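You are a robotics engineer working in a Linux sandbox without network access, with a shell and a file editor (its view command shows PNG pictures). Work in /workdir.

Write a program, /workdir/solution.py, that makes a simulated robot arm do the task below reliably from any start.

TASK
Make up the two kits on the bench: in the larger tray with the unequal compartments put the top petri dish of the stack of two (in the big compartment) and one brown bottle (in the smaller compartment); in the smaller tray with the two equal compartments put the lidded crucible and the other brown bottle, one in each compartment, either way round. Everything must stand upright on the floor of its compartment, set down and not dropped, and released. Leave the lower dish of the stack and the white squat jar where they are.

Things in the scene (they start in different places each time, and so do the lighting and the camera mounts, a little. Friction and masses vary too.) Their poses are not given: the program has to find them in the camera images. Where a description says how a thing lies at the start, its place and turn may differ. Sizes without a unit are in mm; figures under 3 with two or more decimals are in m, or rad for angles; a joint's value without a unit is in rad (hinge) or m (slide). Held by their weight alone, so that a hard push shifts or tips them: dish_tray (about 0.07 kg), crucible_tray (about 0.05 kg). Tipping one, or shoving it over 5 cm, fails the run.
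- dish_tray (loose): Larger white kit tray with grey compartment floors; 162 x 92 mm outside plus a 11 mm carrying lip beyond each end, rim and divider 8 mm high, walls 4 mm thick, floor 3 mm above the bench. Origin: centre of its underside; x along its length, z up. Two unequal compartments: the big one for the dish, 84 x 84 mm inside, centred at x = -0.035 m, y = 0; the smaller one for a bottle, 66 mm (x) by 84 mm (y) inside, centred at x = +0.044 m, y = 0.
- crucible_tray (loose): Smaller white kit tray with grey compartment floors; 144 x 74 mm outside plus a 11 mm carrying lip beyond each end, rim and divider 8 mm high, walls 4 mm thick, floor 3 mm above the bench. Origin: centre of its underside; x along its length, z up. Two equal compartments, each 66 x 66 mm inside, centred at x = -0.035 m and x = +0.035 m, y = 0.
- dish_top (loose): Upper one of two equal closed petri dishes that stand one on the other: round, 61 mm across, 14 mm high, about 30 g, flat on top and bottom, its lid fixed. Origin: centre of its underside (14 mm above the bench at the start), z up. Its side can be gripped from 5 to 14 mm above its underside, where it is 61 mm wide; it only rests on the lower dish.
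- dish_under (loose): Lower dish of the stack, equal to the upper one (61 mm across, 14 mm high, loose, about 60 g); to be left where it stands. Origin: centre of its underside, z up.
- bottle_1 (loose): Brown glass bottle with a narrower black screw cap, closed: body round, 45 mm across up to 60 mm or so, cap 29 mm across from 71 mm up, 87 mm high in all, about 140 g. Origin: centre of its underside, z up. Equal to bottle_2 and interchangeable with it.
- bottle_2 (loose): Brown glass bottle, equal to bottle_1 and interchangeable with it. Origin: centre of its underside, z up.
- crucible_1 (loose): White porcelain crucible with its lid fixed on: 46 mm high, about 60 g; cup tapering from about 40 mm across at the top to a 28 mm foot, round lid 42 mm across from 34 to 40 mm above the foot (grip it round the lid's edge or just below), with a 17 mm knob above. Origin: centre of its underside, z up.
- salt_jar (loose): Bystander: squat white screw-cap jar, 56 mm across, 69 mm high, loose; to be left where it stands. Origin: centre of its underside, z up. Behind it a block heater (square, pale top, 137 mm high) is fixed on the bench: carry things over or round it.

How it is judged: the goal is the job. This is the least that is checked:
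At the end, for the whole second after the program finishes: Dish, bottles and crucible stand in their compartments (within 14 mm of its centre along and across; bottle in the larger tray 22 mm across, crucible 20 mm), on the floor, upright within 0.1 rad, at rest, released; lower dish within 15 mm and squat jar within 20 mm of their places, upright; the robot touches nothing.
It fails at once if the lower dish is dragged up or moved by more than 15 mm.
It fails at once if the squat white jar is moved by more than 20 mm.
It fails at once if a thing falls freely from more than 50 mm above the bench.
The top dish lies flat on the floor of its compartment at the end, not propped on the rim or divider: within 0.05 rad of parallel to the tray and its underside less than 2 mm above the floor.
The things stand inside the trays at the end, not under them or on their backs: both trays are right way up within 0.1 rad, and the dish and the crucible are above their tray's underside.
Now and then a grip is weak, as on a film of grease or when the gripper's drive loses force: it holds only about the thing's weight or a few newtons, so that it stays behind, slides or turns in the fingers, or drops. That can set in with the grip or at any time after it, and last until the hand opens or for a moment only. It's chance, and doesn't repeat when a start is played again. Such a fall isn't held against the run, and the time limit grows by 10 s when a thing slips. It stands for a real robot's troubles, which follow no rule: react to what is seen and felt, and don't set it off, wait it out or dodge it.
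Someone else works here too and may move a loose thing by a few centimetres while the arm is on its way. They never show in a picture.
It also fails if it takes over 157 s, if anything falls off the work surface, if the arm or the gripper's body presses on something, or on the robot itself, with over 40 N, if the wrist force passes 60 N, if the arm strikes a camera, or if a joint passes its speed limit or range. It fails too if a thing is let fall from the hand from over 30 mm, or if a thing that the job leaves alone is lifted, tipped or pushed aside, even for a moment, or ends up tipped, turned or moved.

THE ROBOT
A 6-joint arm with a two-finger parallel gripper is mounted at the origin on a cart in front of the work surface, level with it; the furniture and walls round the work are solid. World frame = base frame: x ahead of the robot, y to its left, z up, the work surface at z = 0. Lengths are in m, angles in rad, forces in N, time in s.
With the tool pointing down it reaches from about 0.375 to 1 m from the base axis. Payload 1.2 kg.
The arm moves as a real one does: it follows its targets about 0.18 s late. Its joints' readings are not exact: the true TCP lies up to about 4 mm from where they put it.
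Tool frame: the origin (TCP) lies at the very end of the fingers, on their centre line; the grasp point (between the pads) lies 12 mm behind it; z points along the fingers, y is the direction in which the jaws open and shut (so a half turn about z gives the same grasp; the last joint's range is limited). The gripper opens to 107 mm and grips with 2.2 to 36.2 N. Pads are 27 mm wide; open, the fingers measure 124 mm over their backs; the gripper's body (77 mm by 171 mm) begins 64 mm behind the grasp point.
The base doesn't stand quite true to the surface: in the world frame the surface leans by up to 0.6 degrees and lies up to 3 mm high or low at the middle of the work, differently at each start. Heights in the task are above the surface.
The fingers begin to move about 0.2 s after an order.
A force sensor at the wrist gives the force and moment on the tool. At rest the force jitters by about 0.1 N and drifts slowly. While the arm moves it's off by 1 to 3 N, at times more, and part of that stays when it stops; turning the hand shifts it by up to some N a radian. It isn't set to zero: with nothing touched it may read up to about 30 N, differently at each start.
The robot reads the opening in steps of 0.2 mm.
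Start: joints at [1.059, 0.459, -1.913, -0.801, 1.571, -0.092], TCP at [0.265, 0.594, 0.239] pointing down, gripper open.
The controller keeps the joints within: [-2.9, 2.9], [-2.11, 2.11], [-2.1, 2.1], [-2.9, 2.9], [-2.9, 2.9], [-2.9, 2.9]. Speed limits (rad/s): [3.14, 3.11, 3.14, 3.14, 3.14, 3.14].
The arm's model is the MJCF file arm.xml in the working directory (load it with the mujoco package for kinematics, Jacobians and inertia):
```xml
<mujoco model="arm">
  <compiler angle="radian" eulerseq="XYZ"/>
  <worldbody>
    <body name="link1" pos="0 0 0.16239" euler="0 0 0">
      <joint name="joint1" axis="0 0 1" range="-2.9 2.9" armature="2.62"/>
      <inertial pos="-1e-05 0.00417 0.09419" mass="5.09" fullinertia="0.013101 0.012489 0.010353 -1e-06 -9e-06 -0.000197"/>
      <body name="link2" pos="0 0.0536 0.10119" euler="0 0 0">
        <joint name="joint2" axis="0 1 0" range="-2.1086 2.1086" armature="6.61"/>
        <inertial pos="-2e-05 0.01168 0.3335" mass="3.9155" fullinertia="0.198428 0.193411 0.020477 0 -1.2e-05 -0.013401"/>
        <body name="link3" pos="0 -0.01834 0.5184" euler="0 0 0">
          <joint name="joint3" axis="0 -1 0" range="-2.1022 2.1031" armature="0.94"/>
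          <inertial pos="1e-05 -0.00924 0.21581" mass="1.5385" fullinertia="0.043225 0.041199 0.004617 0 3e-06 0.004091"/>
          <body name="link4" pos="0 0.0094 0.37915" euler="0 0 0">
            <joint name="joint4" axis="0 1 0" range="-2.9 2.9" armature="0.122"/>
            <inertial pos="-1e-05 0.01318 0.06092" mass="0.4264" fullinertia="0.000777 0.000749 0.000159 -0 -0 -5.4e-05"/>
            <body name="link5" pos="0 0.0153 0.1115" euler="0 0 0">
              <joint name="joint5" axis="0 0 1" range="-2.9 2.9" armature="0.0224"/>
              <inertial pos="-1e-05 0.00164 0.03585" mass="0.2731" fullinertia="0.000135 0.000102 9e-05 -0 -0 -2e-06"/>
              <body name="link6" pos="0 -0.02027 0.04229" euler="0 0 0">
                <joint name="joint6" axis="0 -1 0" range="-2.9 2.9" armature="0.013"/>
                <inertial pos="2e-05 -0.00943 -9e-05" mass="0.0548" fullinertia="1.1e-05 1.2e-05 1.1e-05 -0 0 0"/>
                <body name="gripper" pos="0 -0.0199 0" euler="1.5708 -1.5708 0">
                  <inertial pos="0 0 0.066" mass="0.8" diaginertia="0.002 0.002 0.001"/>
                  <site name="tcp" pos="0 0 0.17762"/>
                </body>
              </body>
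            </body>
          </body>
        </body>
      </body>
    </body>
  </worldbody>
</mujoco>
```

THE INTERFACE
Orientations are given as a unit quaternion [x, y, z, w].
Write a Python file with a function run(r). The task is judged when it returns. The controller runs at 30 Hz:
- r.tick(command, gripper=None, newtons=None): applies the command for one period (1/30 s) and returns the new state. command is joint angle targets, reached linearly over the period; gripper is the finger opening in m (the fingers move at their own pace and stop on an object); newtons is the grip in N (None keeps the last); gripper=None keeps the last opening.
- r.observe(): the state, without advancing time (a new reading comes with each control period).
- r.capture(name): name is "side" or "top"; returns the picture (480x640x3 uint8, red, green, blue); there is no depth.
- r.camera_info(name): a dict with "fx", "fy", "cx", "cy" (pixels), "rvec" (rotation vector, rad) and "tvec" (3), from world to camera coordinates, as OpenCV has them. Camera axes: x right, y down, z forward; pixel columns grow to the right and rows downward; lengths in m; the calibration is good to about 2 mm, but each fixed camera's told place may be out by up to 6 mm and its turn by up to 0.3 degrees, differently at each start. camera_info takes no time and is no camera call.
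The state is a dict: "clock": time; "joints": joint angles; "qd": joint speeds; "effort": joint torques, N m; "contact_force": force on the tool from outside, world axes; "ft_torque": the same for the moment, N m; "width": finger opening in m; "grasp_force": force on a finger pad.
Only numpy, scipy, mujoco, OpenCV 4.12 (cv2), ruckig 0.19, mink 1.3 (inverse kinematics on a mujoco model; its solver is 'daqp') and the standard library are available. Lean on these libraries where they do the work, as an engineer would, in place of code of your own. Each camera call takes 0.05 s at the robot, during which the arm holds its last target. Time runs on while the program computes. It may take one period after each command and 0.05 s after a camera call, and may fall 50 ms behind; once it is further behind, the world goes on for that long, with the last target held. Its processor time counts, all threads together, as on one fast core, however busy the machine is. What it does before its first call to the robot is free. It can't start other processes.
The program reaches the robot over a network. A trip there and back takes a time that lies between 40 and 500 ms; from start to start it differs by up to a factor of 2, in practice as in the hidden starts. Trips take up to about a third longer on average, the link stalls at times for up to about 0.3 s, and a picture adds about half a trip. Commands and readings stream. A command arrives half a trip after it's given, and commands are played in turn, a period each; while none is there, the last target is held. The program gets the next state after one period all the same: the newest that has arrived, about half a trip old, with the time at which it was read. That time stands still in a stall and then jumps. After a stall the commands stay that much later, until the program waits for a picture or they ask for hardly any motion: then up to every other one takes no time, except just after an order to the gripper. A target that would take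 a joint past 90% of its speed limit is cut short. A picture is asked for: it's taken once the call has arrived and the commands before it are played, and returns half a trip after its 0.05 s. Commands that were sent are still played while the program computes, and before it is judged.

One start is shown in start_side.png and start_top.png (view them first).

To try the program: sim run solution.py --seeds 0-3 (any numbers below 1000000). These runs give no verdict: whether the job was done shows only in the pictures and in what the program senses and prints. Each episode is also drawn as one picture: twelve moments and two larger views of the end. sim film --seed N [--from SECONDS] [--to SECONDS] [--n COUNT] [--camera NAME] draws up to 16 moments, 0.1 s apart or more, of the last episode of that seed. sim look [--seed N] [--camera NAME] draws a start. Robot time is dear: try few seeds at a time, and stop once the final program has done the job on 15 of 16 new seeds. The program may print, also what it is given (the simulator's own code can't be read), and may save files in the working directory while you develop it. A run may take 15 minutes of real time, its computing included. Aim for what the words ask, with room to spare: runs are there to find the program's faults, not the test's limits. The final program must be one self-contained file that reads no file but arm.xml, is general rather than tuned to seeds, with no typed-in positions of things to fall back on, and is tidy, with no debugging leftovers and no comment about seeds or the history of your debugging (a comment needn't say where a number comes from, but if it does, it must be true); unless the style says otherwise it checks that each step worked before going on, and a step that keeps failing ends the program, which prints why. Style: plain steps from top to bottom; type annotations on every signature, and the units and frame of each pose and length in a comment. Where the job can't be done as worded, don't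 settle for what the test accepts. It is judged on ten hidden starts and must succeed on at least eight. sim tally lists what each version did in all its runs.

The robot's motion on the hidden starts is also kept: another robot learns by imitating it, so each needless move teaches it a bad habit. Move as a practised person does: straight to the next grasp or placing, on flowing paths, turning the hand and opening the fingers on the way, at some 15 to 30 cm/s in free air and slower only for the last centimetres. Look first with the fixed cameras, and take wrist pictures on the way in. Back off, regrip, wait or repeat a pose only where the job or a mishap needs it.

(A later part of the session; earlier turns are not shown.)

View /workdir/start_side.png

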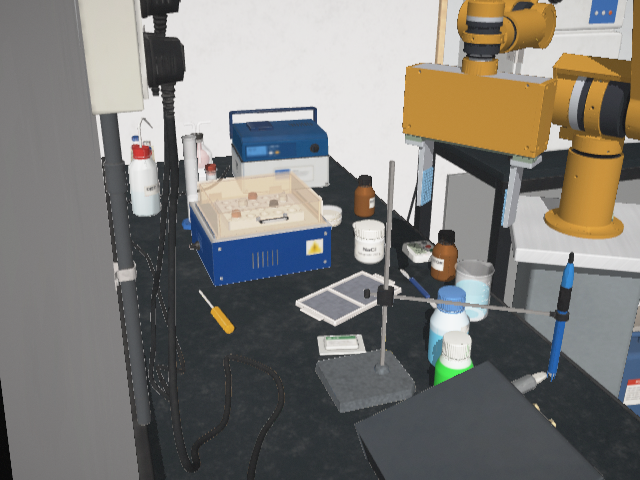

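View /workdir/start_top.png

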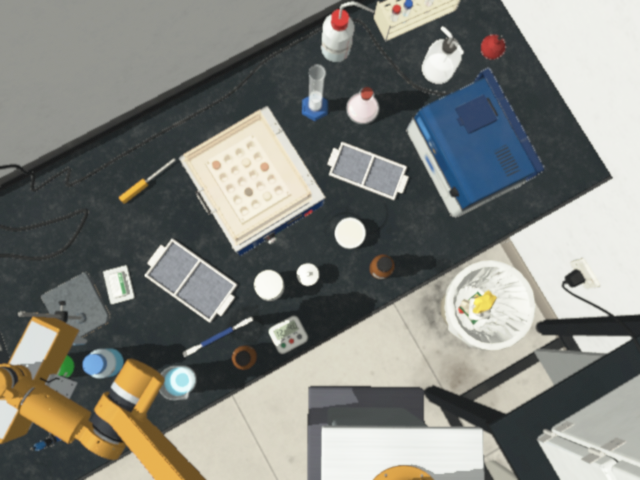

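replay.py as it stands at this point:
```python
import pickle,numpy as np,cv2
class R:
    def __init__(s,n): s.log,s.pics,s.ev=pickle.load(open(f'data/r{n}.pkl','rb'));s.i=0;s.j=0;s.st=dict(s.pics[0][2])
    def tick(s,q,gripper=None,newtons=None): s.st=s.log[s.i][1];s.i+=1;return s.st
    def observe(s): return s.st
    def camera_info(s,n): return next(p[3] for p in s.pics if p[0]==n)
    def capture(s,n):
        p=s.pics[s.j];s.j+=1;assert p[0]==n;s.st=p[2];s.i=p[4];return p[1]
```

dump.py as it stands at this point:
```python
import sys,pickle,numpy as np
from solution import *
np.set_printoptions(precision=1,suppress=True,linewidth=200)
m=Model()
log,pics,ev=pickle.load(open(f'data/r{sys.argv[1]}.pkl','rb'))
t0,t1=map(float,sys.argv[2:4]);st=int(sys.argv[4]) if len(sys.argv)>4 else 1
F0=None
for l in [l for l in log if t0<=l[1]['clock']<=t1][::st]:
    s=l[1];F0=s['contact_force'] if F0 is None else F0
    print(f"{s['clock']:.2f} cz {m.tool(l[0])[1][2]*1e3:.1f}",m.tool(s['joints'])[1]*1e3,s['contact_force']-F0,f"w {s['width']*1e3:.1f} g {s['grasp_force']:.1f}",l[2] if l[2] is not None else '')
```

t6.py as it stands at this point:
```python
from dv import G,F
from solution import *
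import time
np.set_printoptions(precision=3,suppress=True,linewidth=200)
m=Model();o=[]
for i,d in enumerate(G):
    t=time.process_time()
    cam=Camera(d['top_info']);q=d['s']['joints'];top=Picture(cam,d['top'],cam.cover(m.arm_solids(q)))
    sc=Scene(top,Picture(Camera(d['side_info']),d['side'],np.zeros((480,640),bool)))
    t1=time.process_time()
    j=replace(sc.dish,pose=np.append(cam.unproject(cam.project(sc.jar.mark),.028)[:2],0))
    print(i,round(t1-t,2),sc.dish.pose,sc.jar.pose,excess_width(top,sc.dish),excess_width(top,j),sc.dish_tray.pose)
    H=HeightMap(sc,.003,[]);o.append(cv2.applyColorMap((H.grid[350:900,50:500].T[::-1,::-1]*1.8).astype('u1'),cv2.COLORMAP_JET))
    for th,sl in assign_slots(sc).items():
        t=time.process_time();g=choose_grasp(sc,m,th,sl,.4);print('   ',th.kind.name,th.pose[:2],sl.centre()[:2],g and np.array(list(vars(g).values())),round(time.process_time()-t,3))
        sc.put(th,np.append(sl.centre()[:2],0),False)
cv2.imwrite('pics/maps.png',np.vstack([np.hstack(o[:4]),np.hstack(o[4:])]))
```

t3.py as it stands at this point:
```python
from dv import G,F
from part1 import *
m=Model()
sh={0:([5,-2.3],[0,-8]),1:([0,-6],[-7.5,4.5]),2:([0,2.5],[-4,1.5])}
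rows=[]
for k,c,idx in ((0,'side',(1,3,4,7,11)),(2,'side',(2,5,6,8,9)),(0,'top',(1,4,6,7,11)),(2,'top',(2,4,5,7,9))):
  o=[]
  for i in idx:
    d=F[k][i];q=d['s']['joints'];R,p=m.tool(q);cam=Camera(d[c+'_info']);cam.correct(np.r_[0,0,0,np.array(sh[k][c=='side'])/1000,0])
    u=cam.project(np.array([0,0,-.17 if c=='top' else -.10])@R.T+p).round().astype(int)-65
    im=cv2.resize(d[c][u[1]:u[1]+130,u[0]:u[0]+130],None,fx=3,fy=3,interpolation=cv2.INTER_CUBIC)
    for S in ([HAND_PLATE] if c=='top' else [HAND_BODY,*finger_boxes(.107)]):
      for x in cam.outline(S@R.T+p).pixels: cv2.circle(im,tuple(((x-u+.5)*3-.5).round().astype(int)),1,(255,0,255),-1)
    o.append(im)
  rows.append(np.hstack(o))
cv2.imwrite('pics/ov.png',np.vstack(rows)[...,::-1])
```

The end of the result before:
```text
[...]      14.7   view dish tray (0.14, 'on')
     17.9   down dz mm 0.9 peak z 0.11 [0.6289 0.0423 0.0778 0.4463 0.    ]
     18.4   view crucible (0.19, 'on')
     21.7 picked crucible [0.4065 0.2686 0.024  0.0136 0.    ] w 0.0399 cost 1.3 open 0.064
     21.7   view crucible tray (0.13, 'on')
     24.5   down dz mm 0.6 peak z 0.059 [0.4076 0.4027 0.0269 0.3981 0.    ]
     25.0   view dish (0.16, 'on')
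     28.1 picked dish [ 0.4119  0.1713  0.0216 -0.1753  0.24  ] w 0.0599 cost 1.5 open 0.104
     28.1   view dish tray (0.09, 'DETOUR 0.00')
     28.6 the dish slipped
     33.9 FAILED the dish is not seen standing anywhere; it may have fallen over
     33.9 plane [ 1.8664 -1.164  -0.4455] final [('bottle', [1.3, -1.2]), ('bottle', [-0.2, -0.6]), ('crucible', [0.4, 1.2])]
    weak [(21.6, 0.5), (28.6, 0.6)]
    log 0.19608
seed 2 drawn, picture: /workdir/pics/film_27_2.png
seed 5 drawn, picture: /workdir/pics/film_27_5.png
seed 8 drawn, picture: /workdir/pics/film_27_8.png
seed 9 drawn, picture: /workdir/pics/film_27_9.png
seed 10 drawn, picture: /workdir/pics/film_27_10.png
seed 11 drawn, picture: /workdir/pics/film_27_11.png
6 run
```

```bash
cd /workdir; cp solution.py v2.py; cat > t9.py <<'E'
from replay import *
import v2 as S
np.set_printoptions(precision=3,suppress=True,linewidth=200)
r=R('0.20369');w=S.Worker(r)
oa=S.arch;flag=[]
def arch(h,m,s,g,hand,held):
    try: return oa(h,m,s,g,hand,held)
    except S.NoRoom:
        if not flag:
            flag.append(1);print(s,g);m.reach=lambda p:1;P=oa(h,m,s,g,hand,held);del m.reach
            for p in P[::4]: print('   ',p,m.reach(p),m.config.q)
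            im=cv2.applyColorMap((h.grid[350:900,50:500].T[::-1,::-1]*1.8).astype('u1'),cv2.COLORMAP_JET);cv2.imwrite('pics/maps.png',im)
        raise
S.arch=arch;S.print=lambda *a:0
try: S.make_kits(w)
except Exception as e: print(repr(e))
S.arch=oa
r=R('0.19608');t=[p[1][120:400,150:470] for p in r.pics if p[0]=='top'][-8:]
cv2.imwrite('pics/ov.png',cv2.resize(np.vstack([np.hstack(t[:4]),np.hstack(t[4:])]),None,fx=1.5,fy=1.5)[...,::-1])
E
python t9.py; python dump.py 0.19608 27.9 29.2 2
```

View /workdir/pics/ov.png

View /workdir/pics/maps.png

```text
[0.663 0.132 0.081 0.386 0.   ] [ 0.506 -0.02   0.028  0.34   0.   ]
    [0.663 0.132 0.158 0.386 0.   ] None [ 0.107  1.116 -0.764  2.832 -1.571 -0.279]
    [0.643 0.113 0.152 0.38  0.   ] [ 0.081  1.065 -0.897  2.75  -1.571 -0.299] [ 0.081  1.065 -0.897  2.75  -1.571 -0.299]
    [0.624 0.094 0.14  0.374 0.   ] [ 0.054  1.029 -1.016  2.667 -1.571 -0.321] [ 0.054  1.029 -1.016  2.667 -1.571 -0.321]
    [0.604 0.075 0.128 0.369 0.   ] [ 0.024  1.    -1.121  2.592 -1.571 -0.344] [ 0.024  1.    -1.121  2.592 -1.571 -0.344]
    [0.584 0.056 0.116 0.363 0.   ] [-0.008  0.976 -1.216  2.521 -1.571 -0.37 ] [-0.008  0.976 -1.216  2.521 -1.571 -0.37 ]
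    [0.565 0.037 0.104 0.357 0.   ] [-0.042  0.957 -1.302  2.454 -1.571 -0.399] [-0.042  0.957 -1.302  2.454 -1.571 -0.399]
    [0.545 0.018 0.092 0.351 0.   ] [-0.078  0.942 -1.381  2.389 -1.571 -0.429] [-0.078  0.942 -1.381  2.389 -1.571 -0.429]
    [ 0.526 -0.001  0.08   0.345  0.   ] [-0.117  0.931 -1.455  2.327 -1.571 -0.462] [-0.117  0.931 -1.455  2.327 -1.571 -0.462]
    [ 0.506 -0.02   0.068  0.34   0.   ] [-0.159  0.923 -1.522  2.267 -1.571 -0.499] [-0.159  0.923 -1.522  2.267 -1.571 -0.499]
StepFailed('the crucible is not in its compartment after 5 tries')
27.90 cz 21.6 [411.9 171.8  22. ] [0. 0. 0.] w 84.6 g 0.0 
27.95 cz 21.6 [411.9 171.8  22. ] [-0.1  0.1 -0.1] w 74.4 g 0.0 
28.01 cz 21.6 [411.9 171.7  21.9] [ 0.1  0.1 -0.2] w 62.4 g 0.4 
28.10 cz 21.6 [411.9 171.6  21.9] [-0.3  0.6  2.1] w 59.9 g 12.0 
28.17 cz 22.1 [411.9 171.5  21.9] [-0.1  0.8  2. ] w 59.9 g 12.0 
28.21 cz 23.7 [411.9 171.5  21.9] [ 0.1 -0.1 -0.3] w 59.9 g 12.0 
28.30 cz 27.1 [411.9 171.3  21.7] [-0.2  0.1  0.3] w 60.6 g 0.8 
28.37 cz 31.8 [411.9 171.3  21.6] [-0.2  0.1  0.2] w 60.6 g 0.6 
28.43 cz 36.6 [411.9 171.2  21.6] [-0.   0.2 -0.3] w 60.6 g 0.6 
28.50 cz 40.3 [411.5 171.   22.8] [-0.   0.7 -0.4] w 60.6 g 0.6 
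28.56 cz 42.1 [411.6 170.3  25.1] [-0.6  0.9 -0.8] w 60.4 g 0.6 
28.63 cz 42.7 [412.8 168.2  29.7] [-0.8  1.   0.3] w 52.4 g 0.5 
28.70 cz 42.7 [416.4 164.   34.4] [-0.1  0.9 -0.5] w 26.7 g 0.0 
28.75 cz 42.7 [420.6 159.   37.5] [-0.4  0.7 -0.2] w 9.8 g 0.0 
28.83 cz 42.7 [429.4 147.1  41.1] [ 0.1 -0.1 -0.1] w 1.7 g 0.0 
28.89 cz 42.7 [435.2 138.8  42.3] [ 0.4 -1.4  0.6] w 0.5 g 0.0 
28.96 cz 42.7 [438.7 133.1  42.8] [ 0.8 -0.5 -0.2] w 0.5 g 0.0 
29.02 cz 43.2 [440.  130.9  43.1] [ 0.1 -0.2 -0.1] w 0.5 g 0.0 
29.09 cz 44.8 [440.4 130.4  43.2] [-0.2  0.1 -0. ] w 0.5 g 0.0 
29.17 cz 48.6 [440.6 130.4  43.2] [-0.2  0.2 -0.4] w 0.5 g 0.0
```

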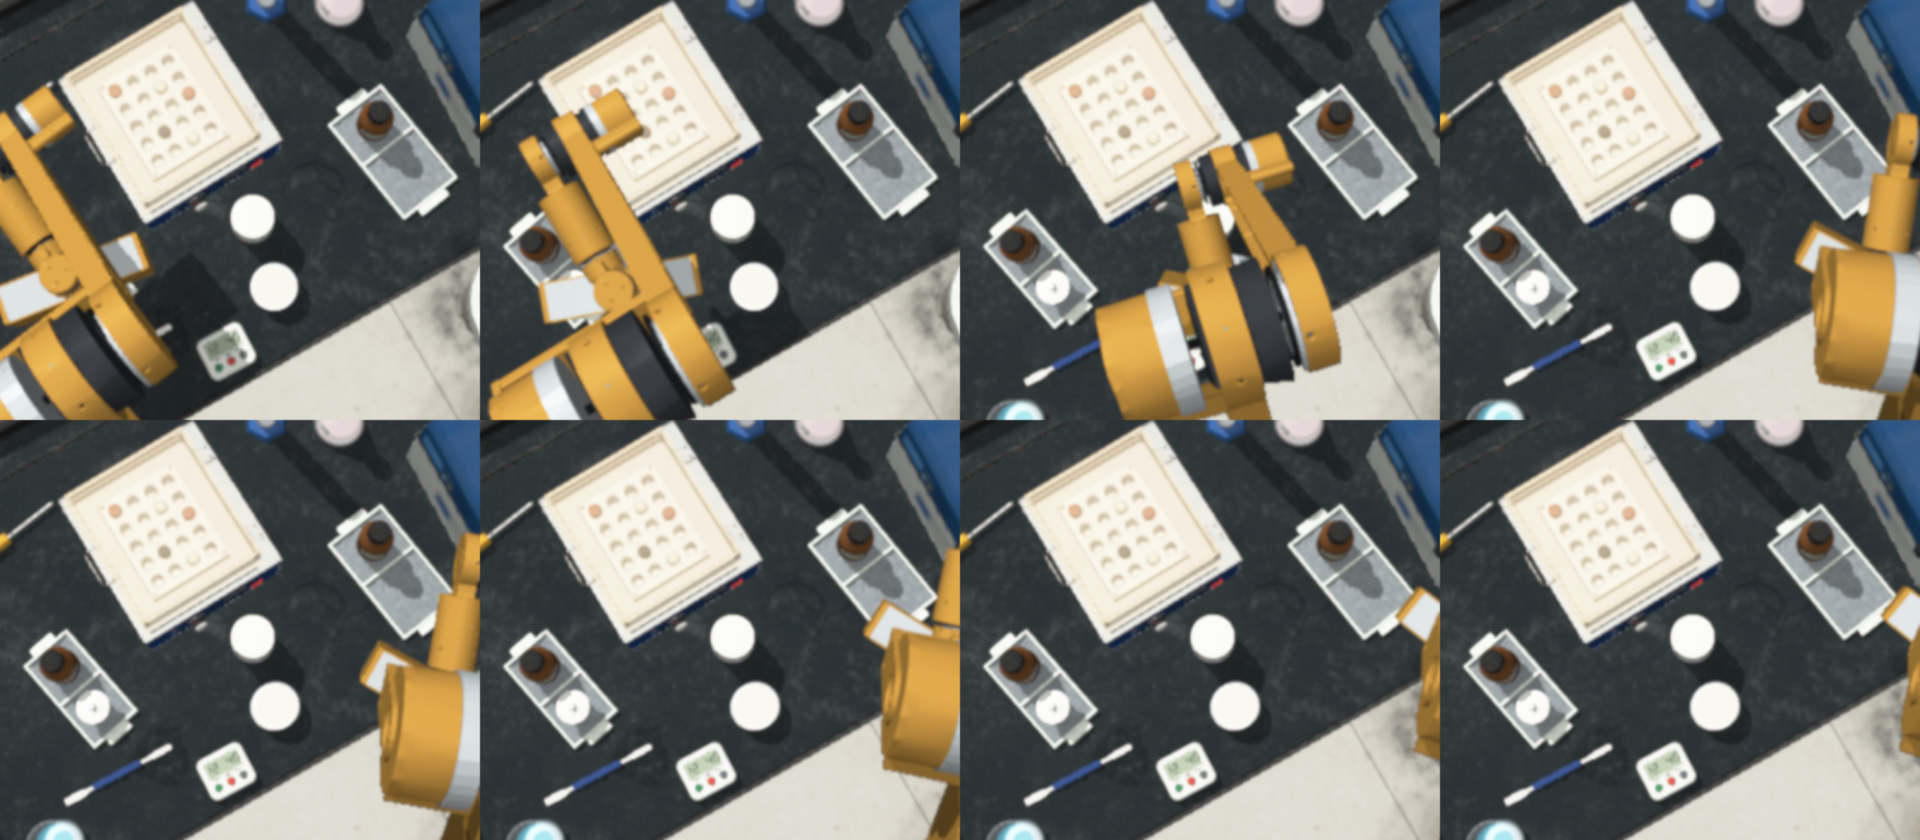

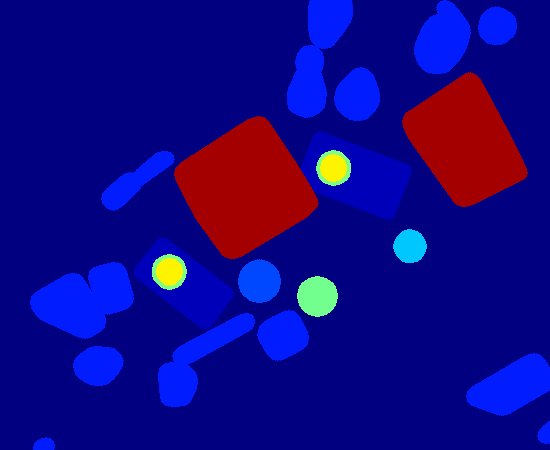

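```bash
cd /workdir; cat > t10.py <<'E'
from replay import *
import v2 as S
np.set_printoptions(precision=4,suppress=True,linewidth=200)
r=R('0.19608');w=S.Worker(r);os_=S.search
def se(p,t,*a):
    x=os_(p,t,*a);print(t.kind.name,t.pose,t.base,w.scene.lower_dish.pose,[(f.pose[:2],round(q,2)) for f,q in x[:3]]);return x
S.search=se
try: S.make_kits(w)
except Exception as e: print(repr(e))
u=w.scene.top.project(w.scene.lower_dish.mark).astype(int)-30
tp=[p for p in r.pics if p[0]=='top']
cv2.imwrite('pics/ov.png',np.hstack([cv2.resize(p[1][u[1]:u[1]+60,u[0]:u[0]+60],None,fx=8,fy=8,interpolation=cv2.INTER_CUBIC) for p in(tp[0],tp[-1])])[...,::-1])
E
python t10.py
```

View /workdir/pics/ov.png

```text
the dish slipped
dish [0.4128 0.1682 0.    ] 0.014 [0.4119 0.1713 0.    ] [(array([0.4124, 0.1704]), 0.59), (array([0.403 , 0.4132]), 0.35), (array([0.4037, 0.3866]), 0.29)]
dish [0.4128 0.1682 0.    ] 0.014 [0.4119 0.1713 0.    ] [(array([0.4124, 0.1705]), 0.62), (array([0.4029, 0.4129]), 0.35), (array([0.4037, 0.3868]), 0.29)]
dish [0.4128 0.1682 0.    ] 0.014 [0.4119 0.1713 0.    ] [(array([0.4124, 0.1704]), 0.62), (array([0.4029, 0.4129]), 0.35), (array([0.4037, 0.3868]), 0.29)]
dish [0.4128 0.1682 0.    ] 0.014 [0.4119 0.1713 0.    ] [(array([0.4124, 0.1704]), 0.62), (array([0.4029, 0.4129]), 0.35), (array([ 0.5272, -0.0018]), 0.27)]
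dish [0.4128 0.1682 0.    ] 0.014 [0.4119 0.1713 0.    ] [(array([0.4124, 0.1704]), 0.62), (array([0.4029, 0.4129]), 0.35), (array([0.3279, 0.2342]), 0.28)]
StepFailed('the dish is not seen standing anywhere; it may have fallen over')
```

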